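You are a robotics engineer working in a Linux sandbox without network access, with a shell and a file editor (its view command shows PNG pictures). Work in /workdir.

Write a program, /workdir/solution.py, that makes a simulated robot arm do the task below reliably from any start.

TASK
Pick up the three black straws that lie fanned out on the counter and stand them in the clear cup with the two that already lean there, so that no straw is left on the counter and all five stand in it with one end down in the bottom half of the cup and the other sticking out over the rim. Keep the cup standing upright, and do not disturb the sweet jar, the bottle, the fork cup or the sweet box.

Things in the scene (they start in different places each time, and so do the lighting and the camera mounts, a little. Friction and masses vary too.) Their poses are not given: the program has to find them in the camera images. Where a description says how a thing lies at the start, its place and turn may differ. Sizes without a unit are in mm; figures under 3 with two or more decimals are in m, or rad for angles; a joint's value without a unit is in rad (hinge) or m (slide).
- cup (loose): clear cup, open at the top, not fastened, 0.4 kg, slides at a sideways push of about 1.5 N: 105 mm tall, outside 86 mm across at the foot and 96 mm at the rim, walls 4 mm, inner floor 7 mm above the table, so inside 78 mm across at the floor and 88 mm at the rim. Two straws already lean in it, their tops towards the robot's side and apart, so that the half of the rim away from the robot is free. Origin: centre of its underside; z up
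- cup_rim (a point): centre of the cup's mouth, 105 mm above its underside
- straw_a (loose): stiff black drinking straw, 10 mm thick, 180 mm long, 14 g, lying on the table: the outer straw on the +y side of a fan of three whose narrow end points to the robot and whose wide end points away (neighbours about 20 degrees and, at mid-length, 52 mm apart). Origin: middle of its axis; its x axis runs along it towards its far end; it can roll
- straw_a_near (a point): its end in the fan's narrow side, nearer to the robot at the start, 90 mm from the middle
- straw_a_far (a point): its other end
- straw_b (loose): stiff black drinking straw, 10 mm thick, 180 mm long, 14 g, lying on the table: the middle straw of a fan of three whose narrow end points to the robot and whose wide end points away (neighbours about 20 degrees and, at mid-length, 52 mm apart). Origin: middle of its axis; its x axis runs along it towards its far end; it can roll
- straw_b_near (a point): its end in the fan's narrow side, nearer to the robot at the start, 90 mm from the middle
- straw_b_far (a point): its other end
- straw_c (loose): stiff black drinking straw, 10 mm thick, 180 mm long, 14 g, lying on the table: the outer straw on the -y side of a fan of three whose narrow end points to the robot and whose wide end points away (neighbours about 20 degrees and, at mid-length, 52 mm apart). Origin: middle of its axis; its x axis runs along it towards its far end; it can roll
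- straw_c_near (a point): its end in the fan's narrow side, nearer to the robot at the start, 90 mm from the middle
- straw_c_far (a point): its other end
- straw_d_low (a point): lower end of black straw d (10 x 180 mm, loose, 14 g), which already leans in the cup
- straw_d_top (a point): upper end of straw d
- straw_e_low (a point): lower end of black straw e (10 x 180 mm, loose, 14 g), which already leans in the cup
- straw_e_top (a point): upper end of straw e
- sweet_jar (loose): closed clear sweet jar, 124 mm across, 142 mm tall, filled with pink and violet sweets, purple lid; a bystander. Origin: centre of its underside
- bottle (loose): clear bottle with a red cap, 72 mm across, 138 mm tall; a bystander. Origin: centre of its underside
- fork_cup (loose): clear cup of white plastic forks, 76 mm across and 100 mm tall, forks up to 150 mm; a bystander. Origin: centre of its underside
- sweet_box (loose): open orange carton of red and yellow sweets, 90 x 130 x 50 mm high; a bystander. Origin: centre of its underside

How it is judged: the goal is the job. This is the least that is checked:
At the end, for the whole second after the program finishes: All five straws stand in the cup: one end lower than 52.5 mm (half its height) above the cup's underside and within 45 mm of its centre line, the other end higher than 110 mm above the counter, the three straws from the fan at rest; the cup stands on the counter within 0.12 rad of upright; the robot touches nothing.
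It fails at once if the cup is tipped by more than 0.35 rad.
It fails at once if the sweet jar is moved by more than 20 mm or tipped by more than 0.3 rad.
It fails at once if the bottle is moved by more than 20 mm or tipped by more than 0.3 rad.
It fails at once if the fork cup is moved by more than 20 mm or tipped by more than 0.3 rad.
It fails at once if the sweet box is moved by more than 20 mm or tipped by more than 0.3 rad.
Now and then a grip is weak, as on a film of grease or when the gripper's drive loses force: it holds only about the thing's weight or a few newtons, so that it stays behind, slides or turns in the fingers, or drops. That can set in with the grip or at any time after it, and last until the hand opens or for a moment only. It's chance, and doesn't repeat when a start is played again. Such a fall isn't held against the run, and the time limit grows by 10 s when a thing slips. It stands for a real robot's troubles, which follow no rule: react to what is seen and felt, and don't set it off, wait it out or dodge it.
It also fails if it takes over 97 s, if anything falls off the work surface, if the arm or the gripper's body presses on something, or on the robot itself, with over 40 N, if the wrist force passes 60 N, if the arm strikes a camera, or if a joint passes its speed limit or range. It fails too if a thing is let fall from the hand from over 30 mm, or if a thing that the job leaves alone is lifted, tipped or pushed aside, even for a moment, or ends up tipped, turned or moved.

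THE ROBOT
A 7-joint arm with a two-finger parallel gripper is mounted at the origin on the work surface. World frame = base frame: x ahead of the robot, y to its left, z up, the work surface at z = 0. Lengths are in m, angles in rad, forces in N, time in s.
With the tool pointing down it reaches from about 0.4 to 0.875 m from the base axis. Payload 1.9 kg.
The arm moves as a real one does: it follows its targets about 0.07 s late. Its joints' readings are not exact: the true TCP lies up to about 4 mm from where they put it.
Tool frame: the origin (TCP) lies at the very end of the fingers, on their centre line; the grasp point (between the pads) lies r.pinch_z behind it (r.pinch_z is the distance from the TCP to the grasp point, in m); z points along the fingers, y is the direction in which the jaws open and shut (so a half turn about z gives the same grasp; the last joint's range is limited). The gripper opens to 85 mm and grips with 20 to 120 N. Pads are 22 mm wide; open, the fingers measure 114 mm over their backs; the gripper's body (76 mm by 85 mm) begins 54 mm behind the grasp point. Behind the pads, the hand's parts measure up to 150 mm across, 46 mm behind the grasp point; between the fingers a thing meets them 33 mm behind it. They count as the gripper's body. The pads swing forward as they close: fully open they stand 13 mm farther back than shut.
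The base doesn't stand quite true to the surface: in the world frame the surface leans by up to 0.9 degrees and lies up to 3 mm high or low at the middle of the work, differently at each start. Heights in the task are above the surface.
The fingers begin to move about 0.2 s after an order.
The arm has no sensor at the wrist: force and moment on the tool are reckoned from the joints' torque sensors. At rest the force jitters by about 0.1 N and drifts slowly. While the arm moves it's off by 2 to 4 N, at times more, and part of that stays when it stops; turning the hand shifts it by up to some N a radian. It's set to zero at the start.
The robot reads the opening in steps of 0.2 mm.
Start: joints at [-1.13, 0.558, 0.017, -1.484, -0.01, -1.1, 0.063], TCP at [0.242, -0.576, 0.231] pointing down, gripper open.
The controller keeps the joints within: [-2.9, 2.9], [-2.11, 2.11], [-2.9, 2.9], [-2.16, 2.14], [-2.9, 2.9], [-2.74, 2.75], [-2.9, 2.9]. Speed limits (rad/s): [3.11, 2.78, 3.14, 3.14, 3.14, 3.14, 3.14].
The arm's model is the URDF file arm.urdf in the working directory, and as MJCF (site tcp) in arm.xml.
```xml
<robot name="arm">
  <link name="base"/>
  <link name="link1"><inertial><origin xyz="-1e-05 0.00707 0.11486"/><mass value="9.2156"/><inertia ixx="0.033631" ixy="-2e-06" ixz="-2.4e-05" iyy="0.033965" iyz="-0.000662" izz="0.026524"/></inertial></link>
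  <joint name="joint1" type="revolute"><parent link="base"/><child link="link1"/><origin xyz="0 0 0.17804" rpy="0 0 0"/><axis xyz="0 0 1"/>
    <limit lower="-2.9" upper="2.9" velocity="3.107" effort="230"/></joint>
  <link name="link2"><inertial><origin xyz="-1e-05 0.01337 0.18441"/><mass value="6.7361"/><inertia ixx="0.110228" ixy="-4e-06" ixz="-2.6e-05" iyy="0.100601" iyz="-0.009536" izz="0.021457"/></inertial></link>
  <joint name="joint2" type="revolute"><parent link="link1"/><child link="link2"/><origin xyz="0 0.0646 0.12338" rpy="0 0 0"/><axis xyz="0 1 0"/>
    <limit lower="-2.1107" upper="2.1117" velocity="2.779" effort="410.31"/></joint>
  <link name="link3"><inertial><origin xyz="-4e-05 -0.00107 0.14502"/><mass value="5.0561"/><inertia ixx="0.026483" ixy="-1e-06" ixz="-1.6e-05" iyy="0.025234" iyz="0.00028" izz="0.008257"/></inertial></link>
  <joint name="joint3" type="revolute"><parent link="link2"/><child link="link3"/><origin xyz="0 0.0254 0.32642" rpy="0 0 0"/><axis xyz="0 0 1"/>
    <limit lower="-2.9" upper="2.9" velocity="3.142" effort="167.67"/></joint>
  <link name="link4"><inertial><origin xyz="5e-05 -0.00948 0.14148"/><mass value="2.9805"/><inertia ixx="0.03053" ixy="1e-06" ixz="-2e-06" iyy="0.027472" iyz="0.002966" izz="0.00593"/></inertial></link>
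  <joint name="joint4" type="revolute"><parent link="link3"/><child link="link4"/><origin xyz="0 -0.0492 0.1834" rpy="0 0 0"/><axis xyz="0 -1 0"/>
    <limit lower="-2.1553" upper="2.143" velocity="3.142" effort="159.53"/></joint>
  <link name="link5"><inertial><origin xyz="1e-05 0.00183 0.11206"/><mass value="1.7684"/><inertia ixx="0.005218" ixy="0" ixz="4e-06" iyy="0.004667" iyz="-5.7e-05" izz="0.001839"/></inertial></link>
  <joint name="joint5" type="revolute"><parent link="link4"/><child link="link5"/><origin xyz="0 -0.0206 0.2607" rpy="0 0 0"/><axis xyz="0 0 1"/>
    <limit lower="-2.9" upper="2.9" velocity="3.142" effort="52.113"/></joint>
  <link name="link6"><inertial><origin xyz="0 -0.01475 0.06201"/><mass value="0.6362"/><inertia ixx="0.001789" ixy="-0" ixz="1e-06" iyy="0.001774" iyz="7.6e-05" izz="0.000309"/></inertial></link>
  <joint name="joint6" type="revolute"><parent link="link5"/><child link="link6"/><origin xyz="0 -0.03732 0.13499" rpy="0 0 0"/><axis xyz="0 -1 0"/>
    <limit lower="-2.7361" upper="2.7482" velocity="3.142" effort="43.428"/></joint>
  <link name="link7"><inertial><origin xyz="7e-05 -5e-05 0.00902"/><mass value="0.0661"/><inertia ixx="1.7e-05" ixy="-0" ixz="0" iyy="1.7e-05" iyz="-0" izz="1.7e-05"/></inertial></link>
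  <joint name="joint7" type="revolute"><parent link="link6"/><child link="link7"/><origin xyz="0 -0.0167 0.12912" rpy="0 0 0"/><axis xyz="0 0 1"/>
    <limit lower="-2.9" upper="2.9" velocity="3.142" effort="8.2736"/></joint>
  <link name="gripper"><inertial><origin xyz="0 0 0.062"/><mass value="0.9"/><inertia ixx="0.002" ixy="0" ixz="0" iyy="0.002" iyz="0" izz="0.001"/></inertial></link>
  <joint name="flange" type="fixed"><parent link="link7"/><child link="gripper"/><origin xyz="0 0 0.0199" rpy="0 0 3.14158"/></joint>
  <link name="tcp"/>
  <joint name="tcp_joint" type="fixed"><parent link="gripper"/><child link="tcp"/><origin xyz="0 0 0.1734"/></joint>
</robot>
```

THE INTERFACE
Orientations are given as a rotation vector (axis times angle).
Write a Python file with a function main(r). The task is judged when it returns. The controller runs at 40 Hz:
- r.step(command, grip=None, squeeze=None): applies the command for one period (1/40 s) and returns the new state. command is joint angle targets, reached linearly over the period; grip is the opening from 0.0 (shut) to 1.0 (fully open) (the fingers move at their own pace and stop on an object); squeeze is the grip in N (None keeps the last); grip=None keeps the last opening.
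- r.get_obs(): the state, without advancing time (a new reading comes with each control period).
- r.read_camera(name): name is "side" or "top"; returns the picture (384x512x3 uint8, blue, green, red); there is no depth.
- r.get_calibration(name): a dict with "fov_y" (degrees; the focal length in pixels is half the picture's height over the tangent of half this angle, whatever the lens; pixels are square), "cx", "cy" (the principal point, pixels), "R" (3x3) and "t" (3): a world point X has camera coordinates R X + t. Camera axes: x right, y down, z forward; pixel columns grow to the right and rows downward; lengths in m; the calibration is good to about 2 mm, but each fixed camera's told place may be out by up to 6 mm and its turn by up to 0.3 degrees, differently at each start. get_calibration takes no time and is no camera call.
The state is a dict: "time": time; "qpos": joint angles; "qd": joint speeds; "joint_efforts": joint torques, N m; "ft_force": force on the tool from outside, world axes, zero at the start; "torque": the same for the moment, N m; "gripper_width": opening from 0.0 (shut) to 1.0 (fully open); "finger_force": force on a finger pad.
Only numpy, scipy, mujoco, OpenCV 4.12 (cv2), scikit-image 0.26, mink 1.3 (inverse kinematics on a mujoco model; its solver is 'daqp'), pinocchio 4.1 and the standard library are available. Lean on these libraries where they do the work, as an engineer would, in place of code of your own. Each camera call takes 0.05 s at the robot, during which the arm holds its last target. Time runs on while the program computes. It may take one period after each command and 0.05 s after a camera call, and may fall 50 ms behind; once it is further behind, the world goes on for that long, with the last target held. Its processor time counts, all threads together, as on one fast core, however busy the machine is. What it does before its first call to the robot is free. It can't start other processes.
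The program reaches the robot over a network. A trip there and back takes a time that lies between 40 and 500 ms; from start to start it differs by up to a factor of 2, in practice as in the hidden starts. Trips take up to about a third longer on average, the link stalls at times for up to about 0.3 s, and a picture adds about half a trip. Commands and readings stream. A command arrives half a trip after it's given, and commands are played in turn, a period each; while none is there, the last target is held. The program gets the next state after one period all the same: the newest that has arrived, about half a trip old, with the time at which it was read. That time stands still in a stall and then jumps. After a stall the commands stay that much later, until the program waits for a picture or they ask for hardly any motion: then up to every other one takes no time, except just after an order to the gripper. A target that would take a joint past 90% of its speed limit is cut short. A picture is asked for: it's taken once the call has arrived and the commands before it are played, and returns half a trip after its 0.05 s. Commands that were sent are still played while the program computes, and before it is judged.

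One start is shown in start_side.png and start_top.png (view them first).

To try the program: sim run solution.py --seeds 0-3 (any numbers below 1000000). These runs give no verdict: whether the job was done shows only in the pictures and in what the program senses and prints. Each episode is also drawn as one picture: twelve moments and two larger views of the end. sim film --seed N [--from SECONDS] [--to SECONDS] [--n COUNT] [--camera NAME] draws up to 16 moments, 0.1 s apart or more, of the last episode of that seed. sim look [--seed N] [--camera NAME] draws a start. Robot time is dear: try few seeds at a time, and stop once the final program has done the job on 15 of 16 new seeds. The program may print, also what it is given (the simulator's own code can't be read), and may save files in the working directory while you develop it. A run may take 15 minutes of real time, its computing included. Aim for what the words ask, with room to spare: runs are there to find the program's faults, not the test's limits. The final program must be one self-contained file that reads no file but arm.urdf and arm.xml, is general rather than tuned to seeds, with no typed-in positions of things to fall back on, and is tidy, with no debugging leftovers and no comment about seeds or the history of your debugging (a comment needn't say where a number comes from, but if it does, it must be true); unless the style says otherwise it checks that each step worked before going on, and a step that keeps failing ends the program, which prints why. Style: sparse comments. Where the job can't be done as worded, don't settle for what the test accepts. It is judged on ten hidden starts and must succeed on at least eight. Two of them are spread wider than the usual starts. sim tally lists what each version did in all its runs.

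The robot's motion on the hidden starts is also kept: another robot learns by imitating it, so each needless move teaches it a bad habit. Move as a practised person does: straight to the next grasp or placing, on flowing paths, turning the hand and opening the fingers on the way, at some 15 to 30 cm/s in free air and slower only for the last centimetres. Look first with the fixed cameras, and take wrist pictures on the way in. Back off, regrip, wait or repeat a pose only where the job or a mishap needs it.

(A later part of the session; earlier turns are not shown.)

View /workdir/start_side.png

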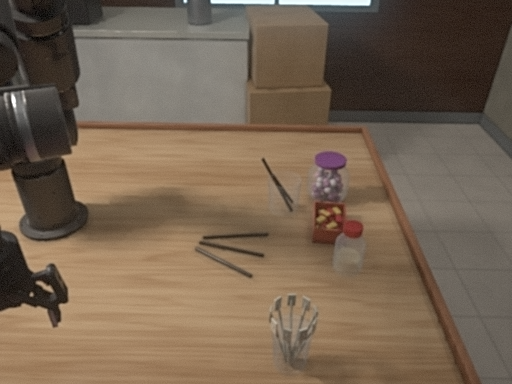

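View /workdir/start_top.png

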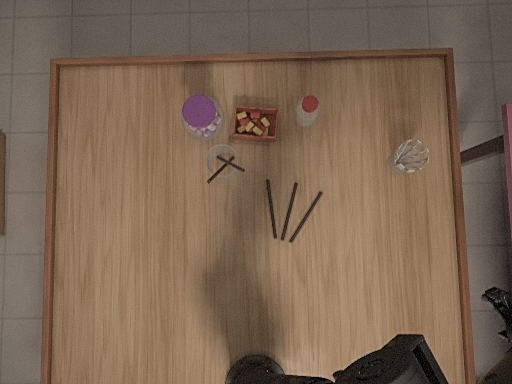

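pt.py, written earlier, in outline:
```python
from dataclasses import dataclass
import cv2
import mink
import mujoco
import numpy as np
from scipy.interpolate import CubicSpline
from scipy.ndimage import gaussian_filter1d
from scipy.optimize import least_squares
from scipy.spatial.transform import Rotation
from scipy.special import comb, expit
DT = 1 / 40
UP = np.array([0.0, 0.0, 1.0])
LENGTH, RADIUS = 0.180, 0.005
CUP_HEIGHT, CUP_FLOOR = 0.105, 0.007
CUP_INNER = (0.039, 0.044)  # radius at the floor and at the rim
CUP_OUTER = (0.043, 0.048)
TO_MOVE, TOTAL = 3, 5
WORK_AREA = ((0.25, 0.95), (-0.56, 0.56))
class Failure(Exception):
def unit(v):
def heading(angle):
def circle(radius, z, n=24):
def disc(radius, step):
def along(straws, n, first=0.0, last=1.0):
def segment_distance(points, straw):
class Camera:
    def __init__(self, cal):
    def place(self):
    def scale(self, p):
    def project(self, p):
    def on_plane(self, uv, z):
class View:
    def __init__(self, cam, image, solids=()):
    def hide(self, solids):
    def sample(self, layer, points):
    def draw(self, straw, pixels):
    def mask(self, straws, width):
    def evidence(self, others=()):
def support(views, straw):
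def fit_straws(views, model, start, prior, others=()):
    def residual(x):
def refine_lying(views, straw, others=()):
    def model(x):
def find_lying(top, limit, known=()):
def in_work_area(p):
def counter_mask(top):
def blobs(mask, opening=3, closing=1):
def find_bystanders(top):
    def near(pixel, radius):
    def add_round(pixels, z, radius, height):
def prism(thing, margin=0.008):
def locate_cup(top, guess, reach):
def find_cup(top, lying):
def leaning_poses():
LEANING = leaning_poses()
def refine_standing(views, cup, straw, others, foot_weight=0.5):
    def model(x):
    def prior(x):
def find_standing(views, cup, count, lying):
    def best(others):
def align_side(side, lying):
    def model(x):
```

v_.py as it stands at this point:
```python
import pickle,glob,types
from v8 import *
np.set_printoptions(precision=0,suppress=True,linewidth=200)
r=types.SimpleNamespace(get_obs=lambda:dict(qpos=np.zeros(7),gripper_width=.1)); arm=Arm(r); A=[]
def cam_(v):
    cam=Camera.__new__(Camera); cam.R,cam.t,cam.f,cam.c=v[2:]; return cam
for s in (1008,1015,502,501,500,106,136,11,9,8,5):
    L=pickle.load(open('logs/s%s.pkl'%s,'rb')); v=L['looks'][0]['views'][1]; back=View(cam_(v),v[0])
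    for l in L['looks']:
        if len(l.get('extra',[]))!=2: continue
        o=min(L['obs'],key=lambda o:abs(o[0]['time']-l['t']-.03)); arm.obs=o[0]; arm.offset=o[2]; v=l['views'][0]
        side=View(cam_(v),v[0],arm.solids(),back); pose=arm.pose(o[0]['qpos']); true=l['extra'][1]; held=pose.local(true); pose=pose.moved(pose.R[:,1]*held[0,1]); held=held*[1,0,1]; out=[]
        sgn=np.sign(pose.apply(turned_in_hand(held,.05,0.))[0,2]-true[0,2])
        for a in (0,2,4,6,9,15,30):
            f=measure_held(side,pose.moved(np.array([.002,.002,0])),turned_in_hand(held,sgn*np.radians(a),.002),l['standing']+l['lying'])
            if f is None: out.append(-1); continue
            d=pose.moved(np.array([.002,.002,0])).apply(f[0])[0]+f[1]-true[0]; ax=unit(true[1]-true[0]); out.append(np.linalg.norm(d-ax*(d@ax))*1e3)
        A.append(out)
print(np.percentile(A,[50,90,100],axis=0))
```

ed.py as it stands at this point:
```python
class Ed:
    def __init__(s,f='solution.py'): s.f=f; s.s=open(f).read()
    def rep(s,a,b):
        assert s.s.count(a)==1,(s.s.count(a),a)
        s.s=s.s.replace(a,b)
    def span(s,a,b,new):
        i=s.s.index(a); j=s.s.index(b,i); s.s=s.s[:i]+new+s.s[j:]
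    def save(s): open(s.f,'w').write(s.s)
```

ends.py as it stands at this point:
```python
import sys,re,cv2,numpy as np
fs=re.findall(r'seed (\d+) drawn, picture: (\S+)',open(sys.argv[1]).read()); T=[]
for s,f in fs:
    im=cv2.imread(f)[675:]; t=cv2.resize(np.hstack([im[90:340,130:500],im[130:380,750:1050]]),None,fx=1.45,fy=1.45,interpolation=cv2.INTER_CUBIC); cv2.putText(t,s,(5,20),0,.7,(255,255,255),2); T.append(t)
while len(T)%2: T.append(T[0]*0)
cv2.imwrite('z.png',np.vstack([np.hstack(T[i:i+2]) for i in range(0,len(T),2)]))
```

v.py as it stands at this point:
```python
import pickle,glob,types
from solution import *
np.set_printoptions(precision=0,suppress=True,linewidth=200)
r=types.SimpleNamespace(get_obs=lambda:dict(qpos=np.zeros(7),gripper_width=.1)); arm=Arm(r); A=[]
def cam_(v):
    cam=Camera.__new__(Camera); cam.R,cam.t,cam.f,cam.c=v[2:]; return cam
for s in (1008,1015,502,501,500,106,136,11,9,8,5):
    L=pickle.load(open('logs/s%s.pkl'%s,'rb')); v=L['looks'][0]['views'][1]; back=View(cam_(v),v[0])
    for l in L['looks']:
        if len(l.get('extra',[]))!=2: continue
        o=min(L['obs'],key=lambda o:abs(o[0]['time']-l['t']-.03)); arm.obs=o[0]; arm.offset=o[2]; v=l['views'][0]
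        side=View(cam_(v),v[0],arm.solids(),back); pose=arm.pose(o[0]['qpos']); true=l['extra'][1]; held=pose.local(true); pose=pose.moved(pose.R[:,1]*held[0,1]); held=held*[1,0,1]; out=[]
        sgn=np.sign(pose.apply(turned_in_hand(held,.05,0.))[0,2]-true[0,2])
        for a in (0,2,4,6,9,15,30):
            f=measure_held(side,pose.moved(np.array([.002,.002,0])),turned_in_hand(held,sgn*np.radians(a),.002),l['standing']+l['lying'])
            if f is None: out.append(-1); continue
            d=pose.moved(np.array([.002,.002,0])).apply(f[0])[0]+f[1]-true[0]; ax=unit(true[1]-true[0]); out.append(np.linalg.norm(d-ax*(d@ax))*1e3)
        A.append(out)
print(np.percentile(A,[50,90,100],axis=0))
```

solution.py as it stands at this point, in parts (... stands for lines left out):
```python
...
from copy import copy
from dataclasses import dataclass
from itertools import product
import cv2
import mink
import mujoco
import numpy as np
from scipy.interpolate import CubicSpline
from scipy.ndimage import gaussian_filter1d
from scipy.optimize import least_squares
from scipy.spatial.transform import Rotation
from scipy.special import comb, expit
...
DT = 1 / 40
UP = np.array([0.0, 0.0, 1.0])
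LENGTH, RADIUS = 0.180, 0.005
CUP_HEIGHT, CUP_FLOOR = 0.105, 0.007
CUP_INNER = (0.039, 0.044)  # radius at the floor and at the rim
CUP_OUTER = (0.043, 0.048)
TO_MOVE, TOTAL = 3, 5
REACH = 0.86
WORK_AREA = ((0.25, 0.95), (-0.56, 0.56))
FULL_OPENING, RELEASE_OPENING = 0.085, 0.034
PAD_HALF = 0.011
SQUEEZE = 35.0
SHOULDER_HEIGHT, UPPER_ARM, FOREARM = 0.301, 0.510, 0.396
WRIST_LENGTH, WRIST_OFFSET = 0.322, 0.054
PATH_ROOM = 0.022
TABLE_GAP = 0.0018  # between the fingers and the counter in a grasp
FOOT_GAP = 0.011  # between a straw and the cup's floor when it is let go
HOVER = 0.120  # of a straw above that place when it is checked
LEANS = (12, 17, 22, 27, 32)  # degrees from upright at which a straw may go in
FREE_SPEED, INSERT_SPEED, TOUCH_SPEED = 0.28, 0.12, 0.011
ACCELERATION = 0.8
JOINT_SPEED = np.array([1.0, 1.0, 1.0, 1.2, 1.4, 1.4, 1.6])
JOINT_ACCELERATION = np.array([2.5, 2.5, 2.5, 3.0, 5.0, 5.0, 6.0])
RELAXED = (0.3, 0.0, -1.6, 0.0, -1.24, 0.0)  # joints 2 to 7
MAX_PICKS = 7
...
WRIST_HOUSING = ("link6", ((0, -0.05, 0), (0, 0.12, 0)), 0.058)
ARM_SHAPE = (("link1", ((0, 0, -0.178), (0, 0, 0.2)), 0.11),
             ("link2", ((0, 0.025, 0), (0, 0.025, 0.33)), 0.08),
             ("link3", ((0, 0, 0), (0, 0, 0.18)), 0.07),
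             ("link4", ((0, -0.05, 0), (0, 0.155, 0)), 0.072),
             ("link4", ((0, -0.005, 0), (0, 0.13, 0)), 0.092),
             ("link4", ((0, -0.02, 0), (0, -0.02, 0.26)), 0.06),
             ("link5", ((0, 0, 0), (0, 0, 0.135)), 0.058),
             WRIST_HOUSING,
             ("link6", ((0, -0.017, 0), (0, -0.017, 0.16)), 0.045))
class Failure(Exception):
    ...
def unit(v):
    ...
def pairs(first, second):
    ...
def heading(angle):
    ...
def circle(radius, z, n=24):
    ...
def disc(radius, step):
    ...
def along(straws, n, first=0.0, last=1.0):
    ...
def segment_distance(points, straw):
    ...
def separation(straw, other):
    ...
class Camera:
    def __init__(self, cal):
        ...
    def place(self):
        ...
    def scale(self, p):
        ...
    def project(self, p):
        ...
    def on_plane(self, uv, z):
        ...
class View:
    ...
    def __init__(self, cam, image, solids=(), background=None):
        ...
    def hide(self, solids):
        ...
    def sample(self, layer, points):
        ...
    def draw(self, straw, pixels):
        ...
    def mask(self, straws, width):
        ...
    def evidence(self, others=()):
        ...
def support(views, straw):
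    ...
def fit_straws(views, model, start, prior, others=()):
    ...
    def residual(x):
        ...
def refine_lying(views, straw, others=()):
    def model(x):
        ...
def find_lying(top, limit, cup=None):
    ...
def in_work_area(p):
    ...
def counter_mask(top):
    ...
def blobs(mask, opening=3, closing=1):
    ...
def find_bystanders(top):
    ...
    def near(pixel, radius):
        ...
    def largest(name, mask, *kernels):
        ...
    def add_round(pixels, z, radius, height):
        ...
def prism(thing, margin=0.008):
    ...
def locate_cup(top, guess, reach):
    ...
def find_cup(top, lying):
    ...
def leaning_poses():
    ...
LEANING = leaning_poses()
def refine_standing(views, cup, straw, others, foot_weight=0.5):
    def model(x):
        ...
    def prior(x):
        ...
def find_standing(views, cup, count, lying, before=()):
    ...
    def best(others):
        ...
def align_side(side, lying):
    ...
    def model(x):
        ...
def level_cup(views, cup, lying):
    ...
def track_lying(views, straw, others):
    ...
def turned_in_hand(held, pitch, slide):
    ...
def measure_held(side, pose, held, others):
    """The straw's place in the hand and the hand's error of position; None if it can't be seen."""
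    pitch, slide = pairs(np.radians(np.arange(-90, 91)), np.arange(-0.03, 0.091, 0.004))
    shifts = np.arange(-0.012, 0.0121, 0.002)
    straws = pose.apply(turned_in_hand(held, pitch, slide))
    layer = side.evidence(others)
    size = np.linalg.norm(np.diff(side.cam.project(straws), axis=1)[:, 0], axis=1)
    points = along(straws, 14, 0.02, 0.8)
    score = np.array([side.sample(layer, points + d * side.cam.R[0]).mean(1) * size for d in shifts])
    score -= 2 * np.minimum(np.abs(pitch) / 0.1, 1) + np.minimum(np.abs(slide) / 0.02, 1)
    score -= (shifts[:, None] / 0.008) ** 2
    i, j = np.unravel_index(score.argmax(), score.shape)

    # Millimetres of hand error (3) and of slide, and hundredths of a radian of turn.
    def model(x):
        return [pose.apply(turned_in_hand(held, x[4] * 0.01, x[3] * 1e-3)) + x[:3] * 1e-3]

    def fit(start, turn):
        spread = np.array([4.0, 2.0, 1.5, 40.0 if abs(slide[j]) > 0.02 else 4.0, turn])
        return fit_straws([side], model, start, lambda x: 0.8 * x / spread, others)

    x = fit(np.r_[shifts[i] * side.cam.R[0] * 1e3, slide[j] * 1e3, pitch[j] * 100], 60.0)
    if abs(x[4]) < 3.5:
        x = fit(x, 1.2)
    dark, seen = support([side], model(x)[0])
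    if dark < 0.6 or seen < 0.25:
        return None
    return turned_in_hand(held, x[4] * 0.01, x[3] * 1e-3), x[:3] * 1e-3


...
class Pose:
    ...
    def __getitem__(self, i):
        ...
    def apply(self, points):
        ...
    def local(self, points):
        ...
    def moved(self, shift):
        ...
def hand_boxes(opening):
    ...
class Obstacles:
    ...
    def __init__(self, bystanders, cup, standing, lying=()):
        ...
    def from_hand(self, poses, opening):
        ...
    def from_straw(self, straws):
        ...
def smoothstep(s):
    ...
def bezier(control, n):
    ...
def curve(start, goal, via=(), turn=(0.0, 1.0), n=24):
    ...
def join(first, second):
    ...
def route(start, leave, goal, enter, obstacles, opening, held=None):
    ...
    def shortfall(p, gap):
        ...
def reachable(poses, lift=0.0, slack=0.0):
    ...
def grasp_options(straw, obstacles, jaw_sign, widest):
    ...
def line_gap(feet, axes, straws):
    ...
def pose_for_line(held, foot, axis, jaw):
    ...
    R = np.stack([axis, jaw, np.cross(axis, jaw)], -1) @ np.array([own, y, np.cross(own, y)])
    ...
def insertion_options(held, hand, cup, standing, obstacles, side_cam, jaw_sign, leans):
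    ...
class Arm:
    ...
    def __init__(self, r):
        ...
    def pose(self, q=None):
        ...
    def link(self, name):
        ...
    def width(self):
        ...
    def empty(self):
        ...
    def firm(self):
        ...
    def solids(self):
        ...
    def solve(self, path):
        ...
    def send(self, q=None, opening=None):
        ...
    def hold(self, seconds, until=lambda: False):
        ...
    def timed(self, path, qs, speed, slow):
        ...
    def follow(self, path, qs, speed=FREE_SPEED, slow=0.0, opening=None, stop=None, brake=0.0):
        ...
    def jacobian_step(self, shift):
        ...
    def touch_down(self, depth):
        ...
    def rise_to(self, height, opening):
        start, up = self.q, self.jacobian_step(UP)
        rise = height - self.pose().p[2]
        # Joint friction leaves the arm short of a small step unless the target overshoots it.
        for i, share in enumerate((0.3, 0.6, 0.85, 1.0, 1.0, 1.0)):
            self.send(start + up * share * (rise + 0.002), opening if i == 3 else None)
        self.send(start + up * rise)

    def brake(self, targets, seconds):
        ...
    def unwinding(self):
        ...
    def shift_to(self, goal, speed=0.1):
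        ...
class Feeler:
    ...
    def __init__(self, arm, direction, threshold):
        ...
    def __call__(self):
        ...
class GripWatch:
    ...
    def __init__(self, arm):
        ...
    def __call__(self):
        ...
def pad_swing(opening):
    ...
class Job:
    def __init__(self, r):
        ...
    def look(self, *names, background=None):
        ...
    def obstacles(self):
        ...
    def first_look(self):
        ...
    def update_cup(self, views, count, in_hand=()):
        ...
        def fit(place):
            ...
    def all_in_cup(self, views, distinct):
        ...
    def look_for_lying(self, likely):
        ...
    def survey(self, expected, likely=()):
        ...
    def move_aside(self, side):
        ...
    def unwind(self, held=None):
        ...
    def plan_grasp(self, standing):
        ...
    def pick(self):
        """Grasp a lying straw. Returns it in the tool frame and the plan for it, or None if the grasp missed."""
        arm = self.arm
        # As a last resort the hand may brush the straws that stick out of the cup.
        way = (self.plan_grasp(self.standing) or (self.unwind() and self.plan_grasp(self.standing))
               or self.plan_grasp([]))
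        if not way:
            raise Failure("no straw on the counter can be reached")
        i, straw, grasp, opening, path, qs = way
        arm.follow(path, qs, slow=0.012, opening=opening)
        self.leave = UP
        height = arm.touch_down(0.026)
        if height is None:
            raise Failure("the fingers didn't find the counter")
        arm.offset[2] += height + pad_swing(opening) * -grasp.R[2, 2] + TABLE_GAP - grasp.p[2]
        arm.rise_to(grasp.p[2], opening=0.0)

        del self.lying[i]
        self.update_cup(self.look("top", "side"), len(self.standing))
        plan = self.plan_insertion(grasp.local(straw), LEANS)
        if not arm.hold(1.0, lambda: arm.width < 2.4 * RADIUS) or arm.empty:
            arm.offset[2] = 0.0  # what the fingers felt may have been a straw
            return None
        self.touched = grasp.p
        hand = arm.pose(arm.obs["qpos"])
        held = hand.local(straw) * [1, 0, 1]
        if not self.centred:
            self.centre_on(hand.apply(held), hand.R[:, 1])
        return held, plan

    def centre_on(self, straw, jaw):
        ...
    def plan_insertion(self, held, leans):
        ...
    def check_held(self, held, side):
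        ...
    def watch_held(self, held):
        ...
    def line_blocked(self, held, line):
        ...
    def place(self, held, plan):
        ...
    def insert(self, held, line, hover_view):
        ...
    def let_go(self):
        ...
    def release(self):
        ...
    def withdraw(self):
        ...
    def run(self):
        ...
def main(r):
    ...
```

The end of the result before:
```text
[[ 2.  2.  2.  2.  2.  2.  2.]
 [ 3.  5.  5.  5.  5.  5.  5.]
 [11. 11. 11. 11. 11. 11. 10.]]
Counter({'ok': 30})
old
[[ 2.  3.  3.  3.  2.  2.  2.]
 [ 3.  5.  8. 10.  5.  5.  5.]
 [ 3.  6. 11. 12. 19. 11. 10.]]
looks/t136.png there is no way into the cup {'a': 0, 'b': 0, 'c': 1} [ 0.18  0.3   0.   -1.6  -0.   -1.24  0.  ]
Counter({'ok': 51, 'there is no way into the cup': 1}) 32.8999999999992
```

```bash
cd /workdir; export OMP_NUM_THREADS=1 OPENBLAS_NUM_THREADS=1; sed 's/^    if abs(x\[4\]) < 3.5:/    y = fit(x, 1.2); c = lambda x: sum(((side.draw(model(x)[0], PX) - side.dark[PX[:,1].astype(int), PX[:,0].astype(int)]))**2); PX = np.argwhere(side.mask(model(x), 9) \& (side.seen > 0))[:, ::-1].astype(float); print("%5.1f %5.1f" % (x[4], c(y) - c(x)), end=" | ")\n&/' solution.py > pt.py; sed 's/^from solution/from pt/; s/(0,2,4,6,9,15,30)/(0,4,6)/; s/A.append(out)/A.append(out); print(s,l["t"],np.array(out))/' v.py > v_.py; python3 v_.py
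```

```text
  3.2   1.3 |  10.2  10.0 |  13.8  17.9 | 1008 7.9667 [3. 6. 6.]
  0.8   0.1 |   7.7   2.2 |  11.2   4.1 | 1008 17.975 [2. 3. 3.]
  4.2   8.1 |  11.2  30.1 |  14.7  39.1 | 1008 27.075 [4. 4. 4.]
  0.4  -0.0 |   7.4   1.6 |  10.9   3.8 | 1015 6.5667 [1. 2. 2.]
  5.0   1.5 |  12.0   7.5 |  15.5  11.8 | 1015 8.4417 [7. 7. 7.]
 -1.0   0.1 |   5.8   1.6 |   9.3   4.1 | 1015 16.8667 [2. 1. 0.]
  1.7   0.4 |   8.6   8.1 |  12.1  15.3 | 1015 25.3917 [2. 2. 2.]
  1.1   0.2 |   8.0   6.6 |  11.5  13.5 | 502 9.5417 [2. 1. 1.]
  0.4   0.0 |   7.4   5.7 |  10.9  12.5 | 502 20.15 [2. 2. 2.]
  6.2   2.3 |  13.1   9.3 |  16.6  14.2 | 502 29.4917 [11. 11. 11.]
  1.8   0.5 |   8.8   9.0 |  12.2  15.8 | 501 9.3667 [3. 3. 3.]
 -1.1  -0.0 |   5.9   3.1 |   9.4   8.3 | 501 18.6583 [2. 1. 1.]
  0.2   0.1 |   7.2   5.5 |  10.7  11.1 | 501 28.3083 [2. 2. 2.]
  0.8   0.1 |   7.8   6.6 |  11.3  14.1 | 500 7.7083 [2. 2. 2.]
  0.5   0.1 |   7.5   6.1 |  11.0  13.4 | 500 16.9083 [2. 2. 2.]
  1.1   0.2 |   8.1   7.4 |  11.5  15.0 | 500 26.1417 [2. 2. 2.]
 -2.5   0.1 |   4.5   0.9 |   7.9   2.4 | 106 8.4917 [2. 2. 2.]
 -0.8  -0.0 |   6.2   1.5 |   9.7   3.1 | 106 17.825 [2. 1. 1.]
 -0.1  -0.0 |  -7.1   3.6 | -10.6   8.8 | 106 26.8167 [2. 2. 2.]
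  0.7  -0.0 |   7.4   1.8 |  11.0   4.3 | 136 8.35 [2. 2. 1.]
  0.6   0.1 |   7.6   3.8 |  11.1   8.5 | 136 17.5833 [2. 3. 3.]
 -0.6  -0.0 |  -7.5   5.2 | -11.0  11.7 | 136 26.1417 [2. 2. 2.]
  1.9   0.2 |   8.9   4.4 |  12.4   9.4 | 11 9.45 [1. 0. 0.]
  0.4  -0.1 |   7.4   2.5 |  11.1   7.6 | 11 18.275 [1. 1. 1.]
 -0.4  -0.0 |   6.6   3.9 |  10.1   8.9 | 11 26.85 [2. 2. 2.]
 -0.2  -0.0 |   6.8   4.4 |  10.3  10.6 | 11 27.975 [2. 2. 2.]
 -0.2   0.0 |   6.7   4.3 |  10.2  10.1 | 9 7.5083 [2. 2. 2.]
 -0.4   0.0 |   6.6   4.5 |  10.1  10.8 | 9 8.8833 [2. 2. 2.]
 -0.9   0.1 |   6.1   3.7 |   9.6   9.5 | 9 18.5917 [2. 3. 3.]
 -0.3   0.0 |   6.6   3.5 |  10.1   8.4 | 9 28.2417 [2. 2. 2.]
  1.7   0.4 |   8.7   6.1 |  12.2   9.8 | 8 8.55 [3. 4. 4.]
  3.9   0.2 |  11.0   1.3 |  14.5   2.2 | 8 17.0333 [7. 8. 7.]
  1.2   0.2 |   8.2   7.5 |  11.7  14.3 | 8 26.0167 [3. 3. 3.]
  0.3  -0.0 |   7.2   3.4 |  10.7   8.4 | 5 6.5 [2. 2. 2.]
  0.0  -0.0 |   7.0   3.6 |  10.5   7.5 | 5 9.275 [2. 2. 2.]
 -0.6  -0.0 |   6.4   1.6 |   9.9   3.3 | 5 10.4667 [2. 1. 1.]
  0.4   0.0 |   7.4   4.6 |  10.9  10.2 | 5 28.4167 [2. 2. 2.]
 -0.0  -0.0 |   7.0   5.0 |  10.5  11.3 | 5 37.6333 [2. 2. 2.]
[[ 2.  2.  2.]
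 [ 3.  5.  5.]
 [11. 11. 11.]]
```

```bash
cd /workdir; export OMP_NUM_THREADS=1 OPENBLAS_NUM_THREADS=1; python3 - <<'E'
from ed import Ed
e=Ed()
e.rep("        if not arm.hold(1.0, lambda: arm.width < 2.4 * RADIUS) or arm.empty:\n","        closed = arm.hold(1.0, lambda: arm.width < 2.4 * RADIUS)\n        arm.hold(0.15, lambda: arm.firm)\n        if not closed or arm.empty:\n")
e.rep("# Joint friction leaves the arm short of a small step unless the target overshoots it.","# The arm stops short of a small step unless the target overshoots it.")
e.rep("    if abs(x[4]) < 3.5:\n","    if abs(x[4]) < 3.5:  # too small a turn to tell from noise\n")
e.save()
import ast,re
s=open('solution.py').read(); t=ast.parse(s)
names=[n.name for n in ast.walk(t) if isinstance(n,(ast.FunctionDef,ast.ClassDef))]+re.findall(r'\b[A-Z_]{3,}\b',s)+[a.asname or a.name for n in ast.walk(t) if isinstance(n,(ast.Import,ast.ImportFrom)) for a in n.names]
print({n for n in names if len(re.findall(r'\b%s\b'%n,s))<2}, len(s.splitlines()), max(map(len,s.splitlines())))
E
grep -n '#' solution.py | grep -v -- '----'; sim run solution.py --seeds 2000-2007 | tee a.txt | grep -v 'printed\|drawn'; python3 ends.py a.txt; sim tally | tail -1
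```

View /workdir/z.png

```text
{'TCP', '__getitem__', 'CC_STAT_AREA', 'INTER_LINEAR', 'main', 'MORPH_ELLIPSE'} 1228 118
22:CUP_INNER = (0.039, 0.044)  # radius at the floor and at the rim
34:TABLE_GAP = 0.0018  # between the fingers and the counter in a grasp
35:FOOT_GAP = 0.011  # between a straw and the cup's floor when it is let go
36:HOVER = 0.120  # of a straw above that place when it is checked
37:LEANS = (12, 17, 22, 27, 32)  # degrees from upright at which a straw may go in
42:RELAXED = (0.3, 0.0, -1.6, 0.0, -1.24, 0.0)  # joints 2 to 7
45:# Cylinders that cover the arm: link, ends in its frame, radius.
221:    top.dark = cv2.morphologyEx(top.dark, cv2.MORPH_CLOSE, np.ones((3, 3), np.uint8))  # fills in highlights
290:    # Unlike the box, the bottle's cap is red and bright all over.
304:    # The forks are the greyest patch left, unless they stand outside the work area.
325:        # The outline as it falls on the plane of the rim.
334:        rise = np.maximum(rise, -0.6 * rise)  # a glint makes the wall the brighter
407:    # Only the part across the line of sight is known.
462:    # Millimetres of hand error (3) and of slide, and hundredths of a radian of turn.
471:    if abs(x[4]) < 3.5:  # too small a turn to tell from noise
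573:        # Less room will do close to an end of the path that has less itself.
664:    # A straw that turns between the pads must show it to the side camera.
668:    # The last joint's range limits how far the hand can swing round from pointing outwards.
692:        self.tops = np.empty((0, 3))  # of the things that the wrist has to pass over
803:            # The arm is stiff, so never let the target run far ahead of it, even if the link stalls.
811:        # The arm stops short of a small step unless the target overshoots it.
873:        self.touched = None  # where the height of the counter was last felt
875:        self.outdated = False  # whether the straws in the cup have gone unseen since one was added
876:        self.leave = UP  # the way in which the hand has to set off
899:        # The cameras' errors are alike in size, so go halfway along the axis that both see.
1021:        # As a last resort the hand may brush the straws that stick out of the cup.
1041:            arm.offset[2] = 0.0  # what the fingers felt may have been a straw
1129:                # Lean it no more than it leans now, or it may turn again.
1155:        # Go by what is new since the straw hung over the cup.
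seed 2000: ran (31.08 s, 0.98 s of it while the program computed)
  peaks (forces smoothed over 0.04 s; joint_speed as a share of its limit): {'wrist_N': 16.55, 'joint_speed': 0.5}
    all five straws stand in the cup
seed 2001: ran (38.64 s, 1.34 s of it while the program computed)
  peaks (forces smoothed over 0.04 s; joint_speed as a share of its limit): {'wrist_N': 20.43, 'joint_speed': 0.5}
    the straw has dropped
    all five straws stand in the cup
seed 2002: ran (41.51 s, 1.27 s of it while the program computed)
  peaks (forces smoothed over 0.04 s; joint_speed as a share of its limit): {'wrist_N': 17.54, 'joint_speed': 0.5}
    the straw has dropped
    the straw has shifted in the fingers
    the straw has shifted in the fingers
    all five straws stand in the cup
seed 2003: ran (30.91 s, 0.79 s of it while the program computed)
  peaks (forces smoothed over 0.04 s; joint_speed as a share of its limit): {'wrist_N': 20.93, 'joint_speed': 0.5}
    all five straws stand in the cup
seed 2004: ran (32.82 s, 0.72 s of it while the program computed)
  peaks (forces smoothed over 0.04 s; joint_speed as a share of its limit): {'wrist_N': 25.32, 'joint_speed': 0.5}
    all five straws stand in the cup
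seed 2005: ran (31.3 s, 1.07 s of it while the program computed)
  peaks (forces smoothed over 0.04 s; joint_speed as a share of its limit): {'wrist_N': 14.95, 'joint_speed': 0.5}
    the straw has shifted in the fingers
    all five straws stand in the cup
seed 2006: ran (32.29 s, 0.72 s of it while the program computed)
  peaks (forces smoothed over 0.04 s; joint_speed as a share of its limit): {'wrist_N': 17.33, 'joint_speed': 0.5}
    all five straws stand in the cup
seed 2007: ran (37.34 s, 1.27 s of it while the program computed)
  peaks (forces smoothed over 0.04 s; joint_speed as a share of its limit): {'wrist_N': 36.09, 'joint_speed': 0.5}
    the straw hasn't reached the bottom of the cup
    the straw hasn't reached the bottom of the cup
    all five straws stand in the cup
8 run
version 9, solution.py as it stands: 8 runs, on seeds 2000-2007; peak wrist force 36 N, highest fall 4 mm, largest shift of a thing to be left alone 0 mm
```

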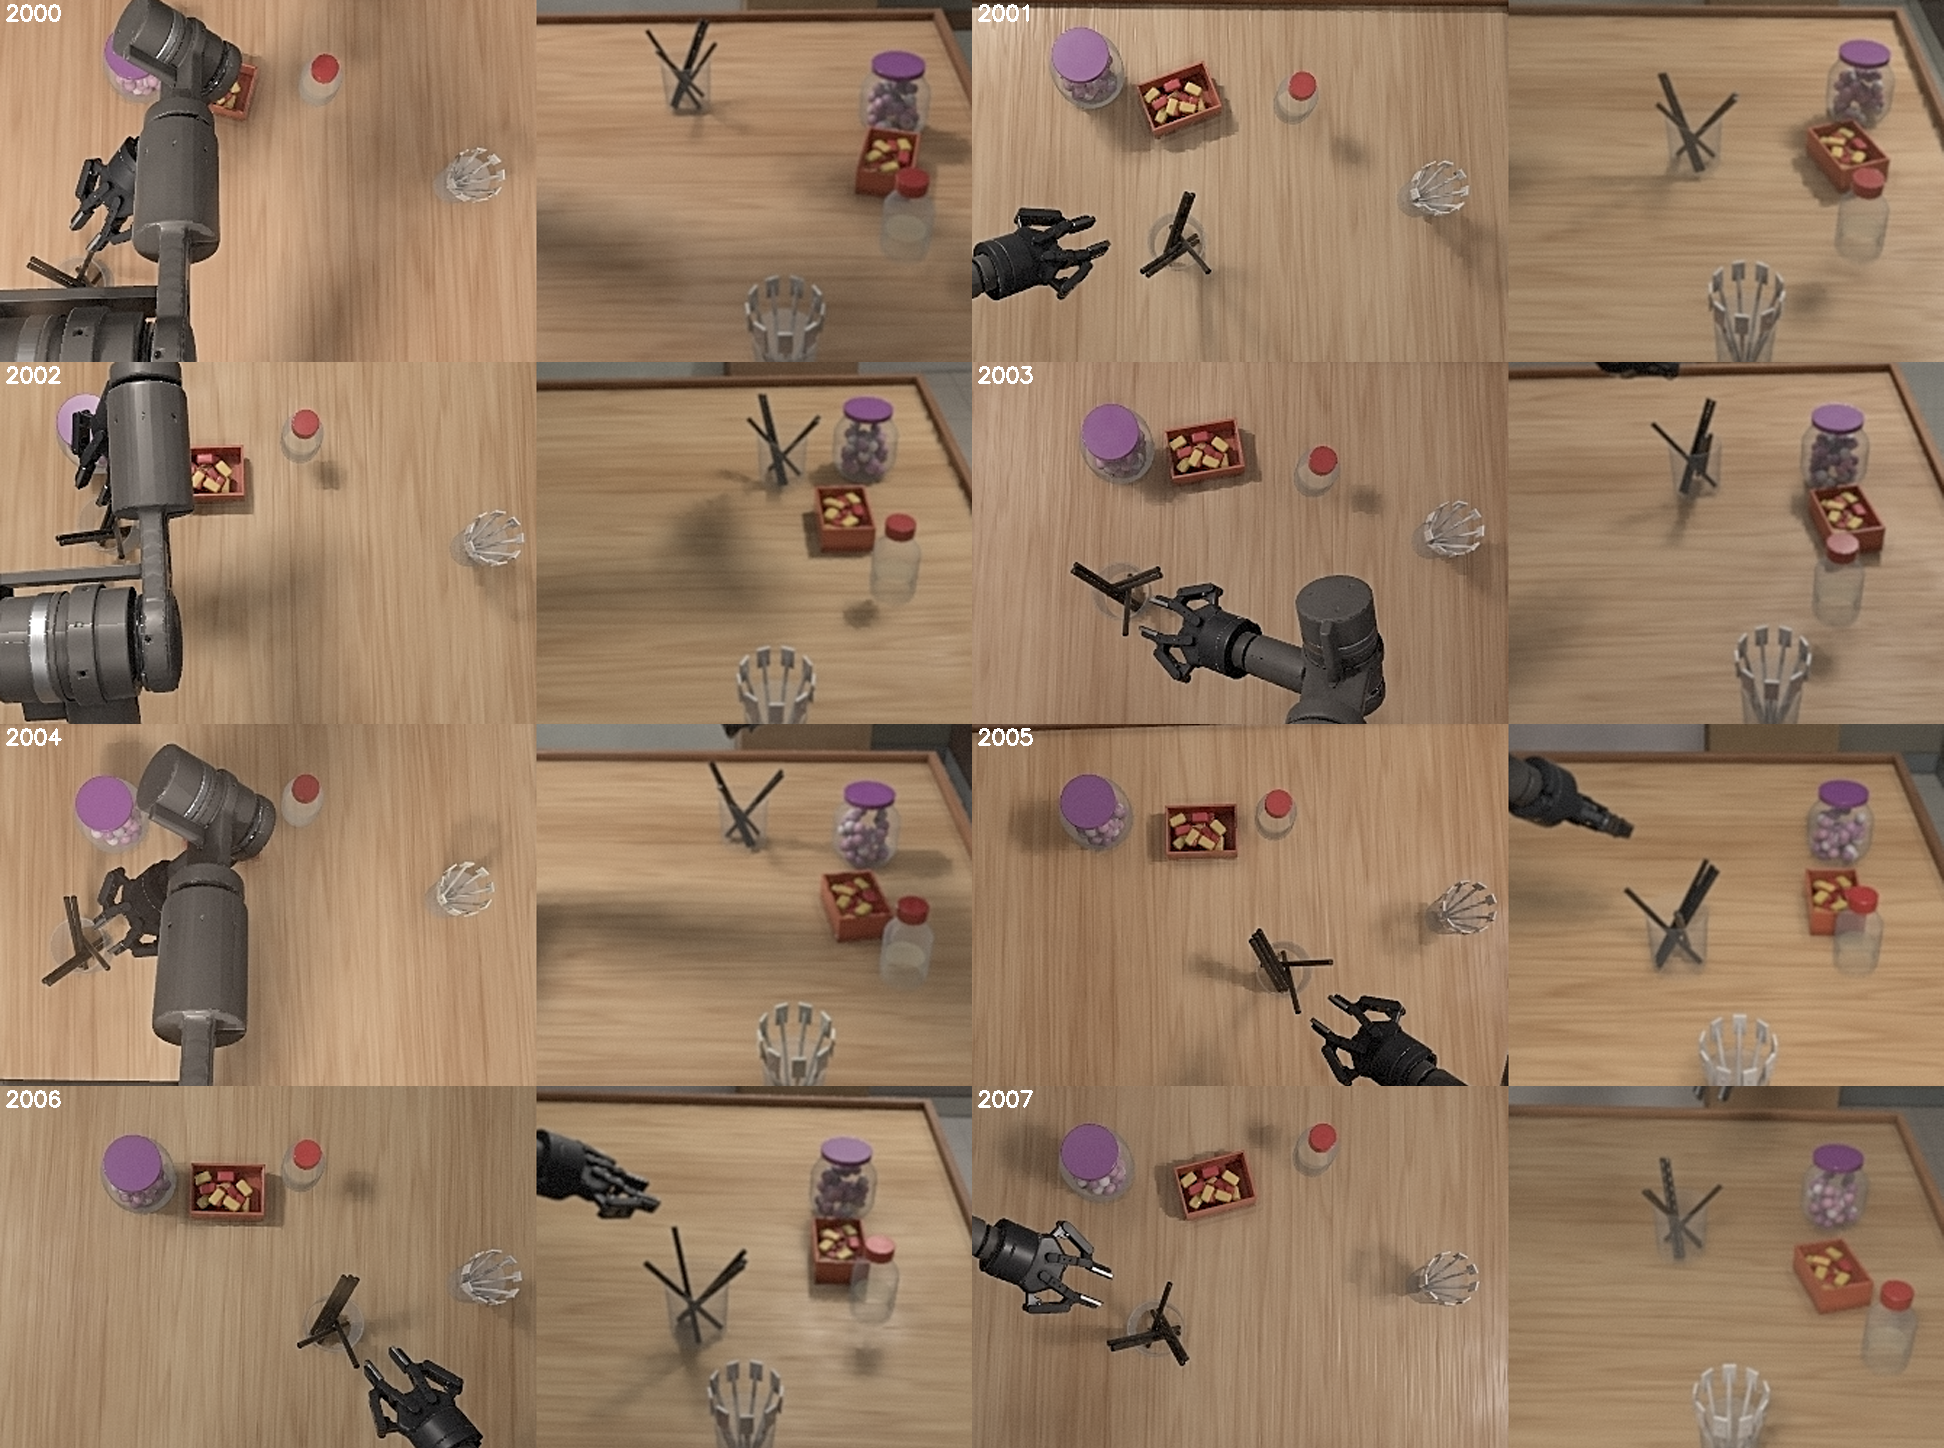

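```bash
cd /workdir; f=$(sim film --seed 2007 --from 23 --to 35 --n 16 | cut -d' ' -f2); cp $f z2.png; cp $(grep 'seed 2007 drawn' a.txt | cut -d' ' -f5) z3.png; sim run solution.py --seeds 2008-2015 | tee b.txt | grep -v 'printed\|drawn'; python3 ends.py b.txt; sim tally | tail -1
```

View /workdir/z.png

View /workdir/z2.png

```text
seed 2008: ran (31.3 s, 0.53 s of it while the program computed)
  peaks (forces smoothed over 0.04 s; joint_speed as a share of its limit): {'wrist_N': 20.46, 'joint_speed': 0.5}
    all five straws stand in the cup
seed 2009: ran (34.83 s, 0.81 s of it while the program computed)
  peaks (forces smoothed over 0.04 s; joint_speed as a share of its limit): {'wrist_N': 19.31, 'joint_speed': 0.5}
    the straw hasn't reached the bottom of the cup
    all five straws stand in the cup
seed 2010: ran (32.48 s, 0.6 s of it while the program computed)
  peaks (forces smoothed over 0.04 s; joint_speed as a share of its limit): {'wrist_N': 17.46, 'joint_speed': 0.5}
    all five straws stand in the cup
seed 2011: ran (35.83 s, 0.91 s of it while the program computed)
  peaks (forces smoothed over 0.04 s; joint_speed as a share of its limit): {'wrist_N': 17.66, 'joint_speed': 0.5}
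    the straw has dropped
    all five straws stand in the cup
seed 2012: ran (35.23 s, 0.74 s of it while the program computed)
  peaks (forces smoothed over 0.04 s; joint_speed as a share of its limit): {'wrist_N': 16.48, 'joint_speed': 0.5}
    all five straws stand in the cup
seed 2013: ran (28.17 s, 0.47 s of it while the program computed)
  peaks (forces smoothed over 0.04 s; joint_speed as a share of its limit): {'wrist_N': 23.07, 'joint_speed': 0.5}
    stopped: there is no way into the cup
seed 2014: ran (30.76 s, 0.59 s of it while the program computed)
  peaks (forces smoothed over 0.04 s; joint_speed as a share of its limit): {'wrist_N': 14.08, 'joint_speed': 0.5}
    all five straws stand in the cup
seed 2015: ran (30.92 s, 0.8 s of it while the program computed)
  peaks (forces smoothed over 0.04 s; joint_speed as a share of its limit): {'wrist_N': 20.47, 'joint_speed': 0.5}
    all five straws stand in the cup
8 run
version 9, solution.py as it stands: 16 runs, on seeds 2000-2015; peak wrist force 36 N, highest fall 6 mm, largest shift of a thing to be left alone 0 mm
```

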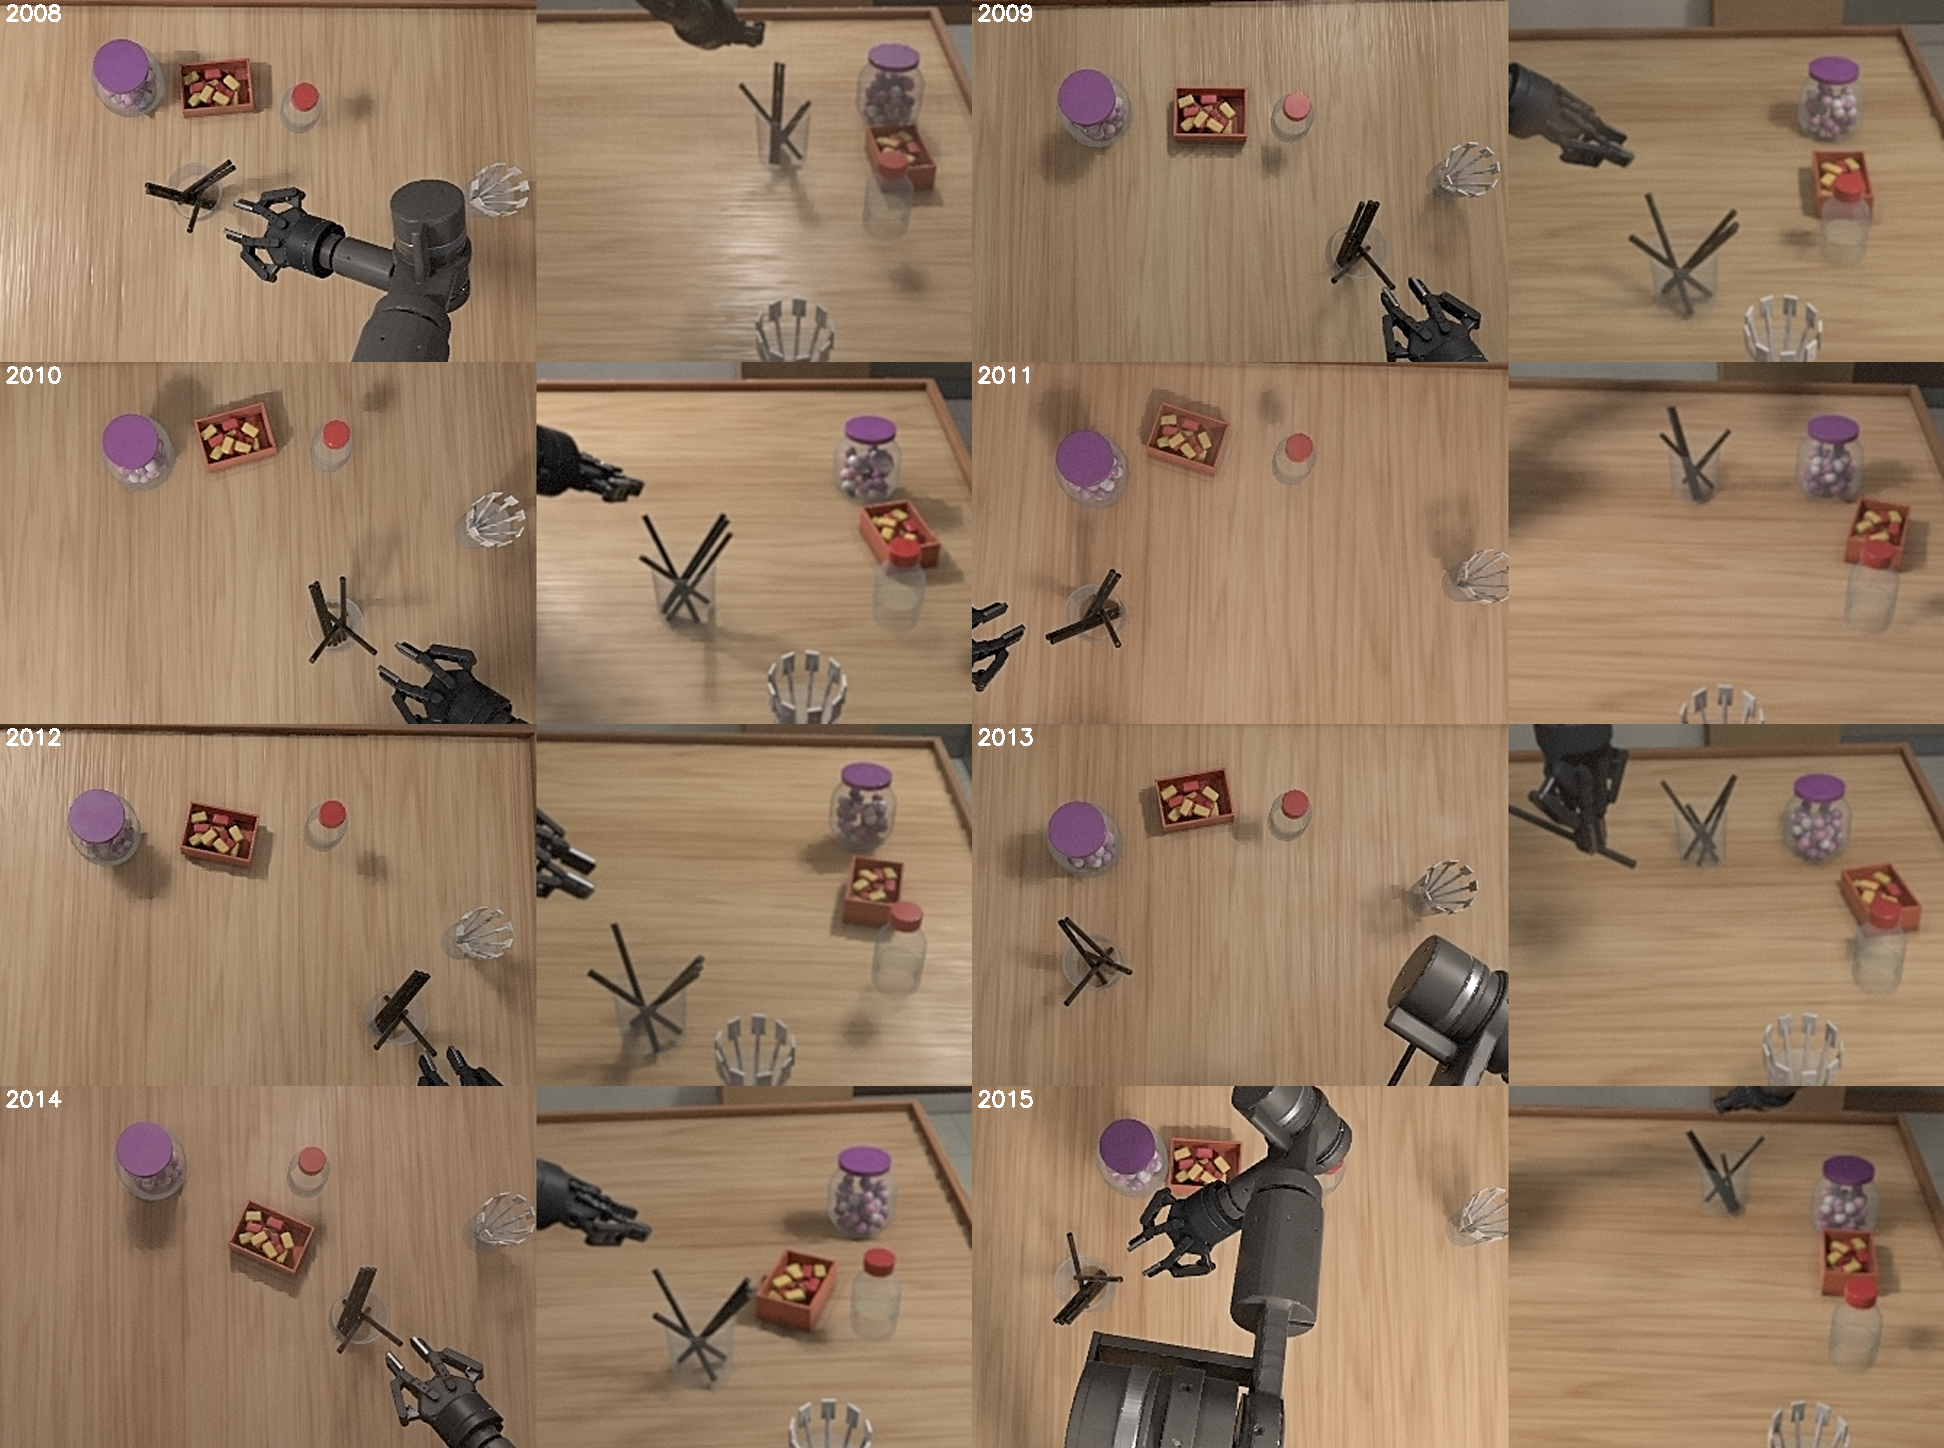

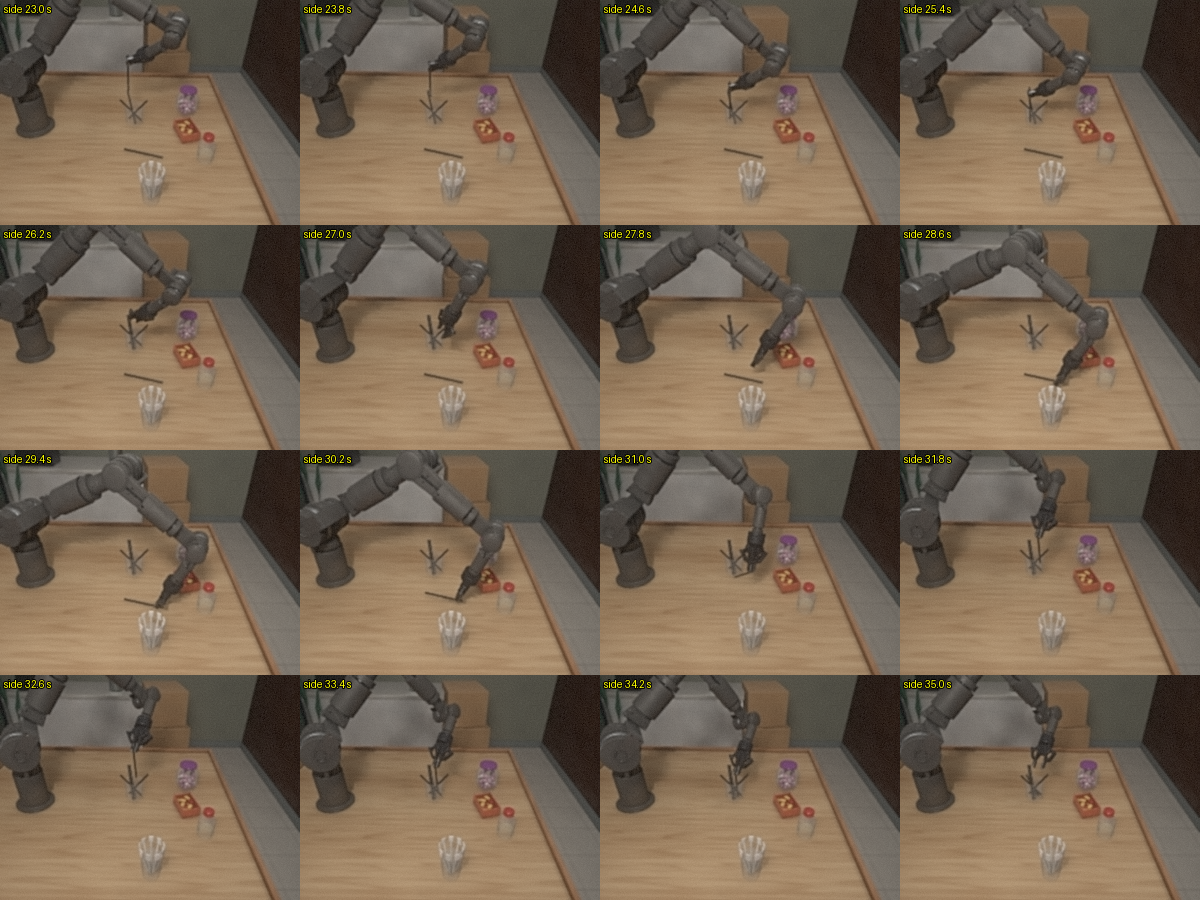

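```bash
cd /workdir && sim tally | tail -30; python3 -m py_compile solution.py && wc -l solution.py; grep -nE "open\(|pickle|imwrite|seed|np\.save|arm\.xml|arm\.urdf|^import|^from" solution.py; grep -n "#" solution.py
```

```text
version 1, probe.py: 2 runs, on seeds 0-1; peak wrist force 0 N, highest fall 0 mm, largest shift of a thing to be left alone 0 mm
version 2, probe.py: 8 runs, on seeds 5,7-11,14-15; peak wrist force 0 N, highest fall 0 mm, largest shift of a thing to be left alone 0 mm
version 3, dev.py: 1 runs, on seeds 0; peak wrist force 48 N, highest fall 1 mm, largest shift of a thing to be left alone 0 mm
version 4, dev.py: 3 runs, on seeds 7,10,112; peak wrist force 33 N, highest fall 4 mm, largest shift of a thing to be left alone 0 mm
version 5, dev.py: 6 runs, on seeds 5,8-9,11,106,136; peak wrist force 28 N, highest fall 34 mm, largest shift of a thing to be left alone 0 mm
version 6, dev.py: 5 runs, on seeds 106,500-502; peak wrist force 27 N, highest fall 3 mm, largest shift of a thing to be left alone 0 mm
version 7, dev.py: 3 runs, on seeds 502,1008,1015; peak wrist force 27 N, highest fall 2 mm, largest shift of a thing to be left alone 0 mm
version 8, solution.py: 16 runs, on seeds 1000-1015; peak wrist force 27 N, highest fall 7 mm, largest shift of a thing to be left alone 0 mm
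version 9, solution.py as it stands: 16 runs, on seeds 2000-2015; peak wrist force 36 N, highest fall 6 mm, largest shift of a thing to be left alone 0 mm
1228 solution.py
2:from copy import copy
3:from dataclasses import dataclass
4:from itertools import product
6:import cv2
7:import mink
8:import mujoco
9:import numpy as np
10:from scipy.interpolate import CubicSpline
11:from scipy.ndimage import gaussian_filter1d
12:from scipy.optimize import least_squares
13:from scipy.spatial.transform import Rotation
14:from scipy.special import comb, expit
685:        self.model = mujoco.MjModel.from_xml_path("arm.xml")
22:CUP_INNER = (0.039, 0.044)  # radius at the floor and at the rim
34:TABLE_GAP = 0.0018  # between the fingers and the counter in a grasp
35:FOOT_GAP = 0.011  # between a straw and the cup's floor when it is let go
36:HOVER = 0.120  # of a straw above that place when it is checked
37:LEANS = (12, 17, 22, 27, 32)  # degrees from upright at which a straw may go in
42:RELAXED = (0.3, 0.0, -1.6, 0.0, -1.24, 0.0)  # joints 2 to 7
45:# Cylinders that cover the arm: link, ends in its frame, radius.
102:# ---------------------------------------------------------------- vision
221:    top.dark = cv2.morphologyEx(top.dark, cv2.MORPH_CLOSE, np.ones((3, 3), np.uint8))  # fills in highlights
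290:    # Unlike the box, the bottle's cap is red and bright all over.
304:    # The forks are the greyest patch left, unless they stand outside the work area.
325:        # The outline as it falls on the plane of the rim.
334:        rise = np.maximum(rise, -0.6 * rise)  # a glint makes the wall the brighter
407:    # Only the part across the line of sight is known.
462:    # Millimetres of hand error (3) and of slide, and hundredths of a radian of turn.
471:    if abs(x[4]) < 3.5:  # too small a turn to tell from noise
479:# -------------------------------------------------------------- planning
573:        # Less room will do close to an end of the path that has less itself.
664:    # A straw that turns between the pads must show it to the side camera.
668:    # The last joint's range limits how far the hand can swing round from pointing outwards.
678:# ---------------------------------------------------------------- motion
692:        self.tops = np.empty((0, 3))  # of the things that the wrist has to pass over
803:            # The arm is stiff, so never let the target run far ahead of it, even if the link stalls.
811:        # The arm stops short of a small step unless the target overshoots it.
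864:# ------------------------------------------------------------------ task
873:        self.touched = None  # where the height of the counter was last felt
875:        self.outdated = False  # whether the straws in the cup have gone unseen since one was added
876:        self.leave = UP  # the way in which the hand has to set off
899:        # The cameras' errors are alike in size, so go halfway along the axis that both see.
1021:        # As a last resort the hand may brush the straws that stick out of the cup.
1041:            arm.offset[2] = 0.0  # what the fingers felt may have been a straw
1129:                # Lean it no more than it leans now, or it may turn again.
1155:        # Go by what is new since the straw hung over the cup.
```

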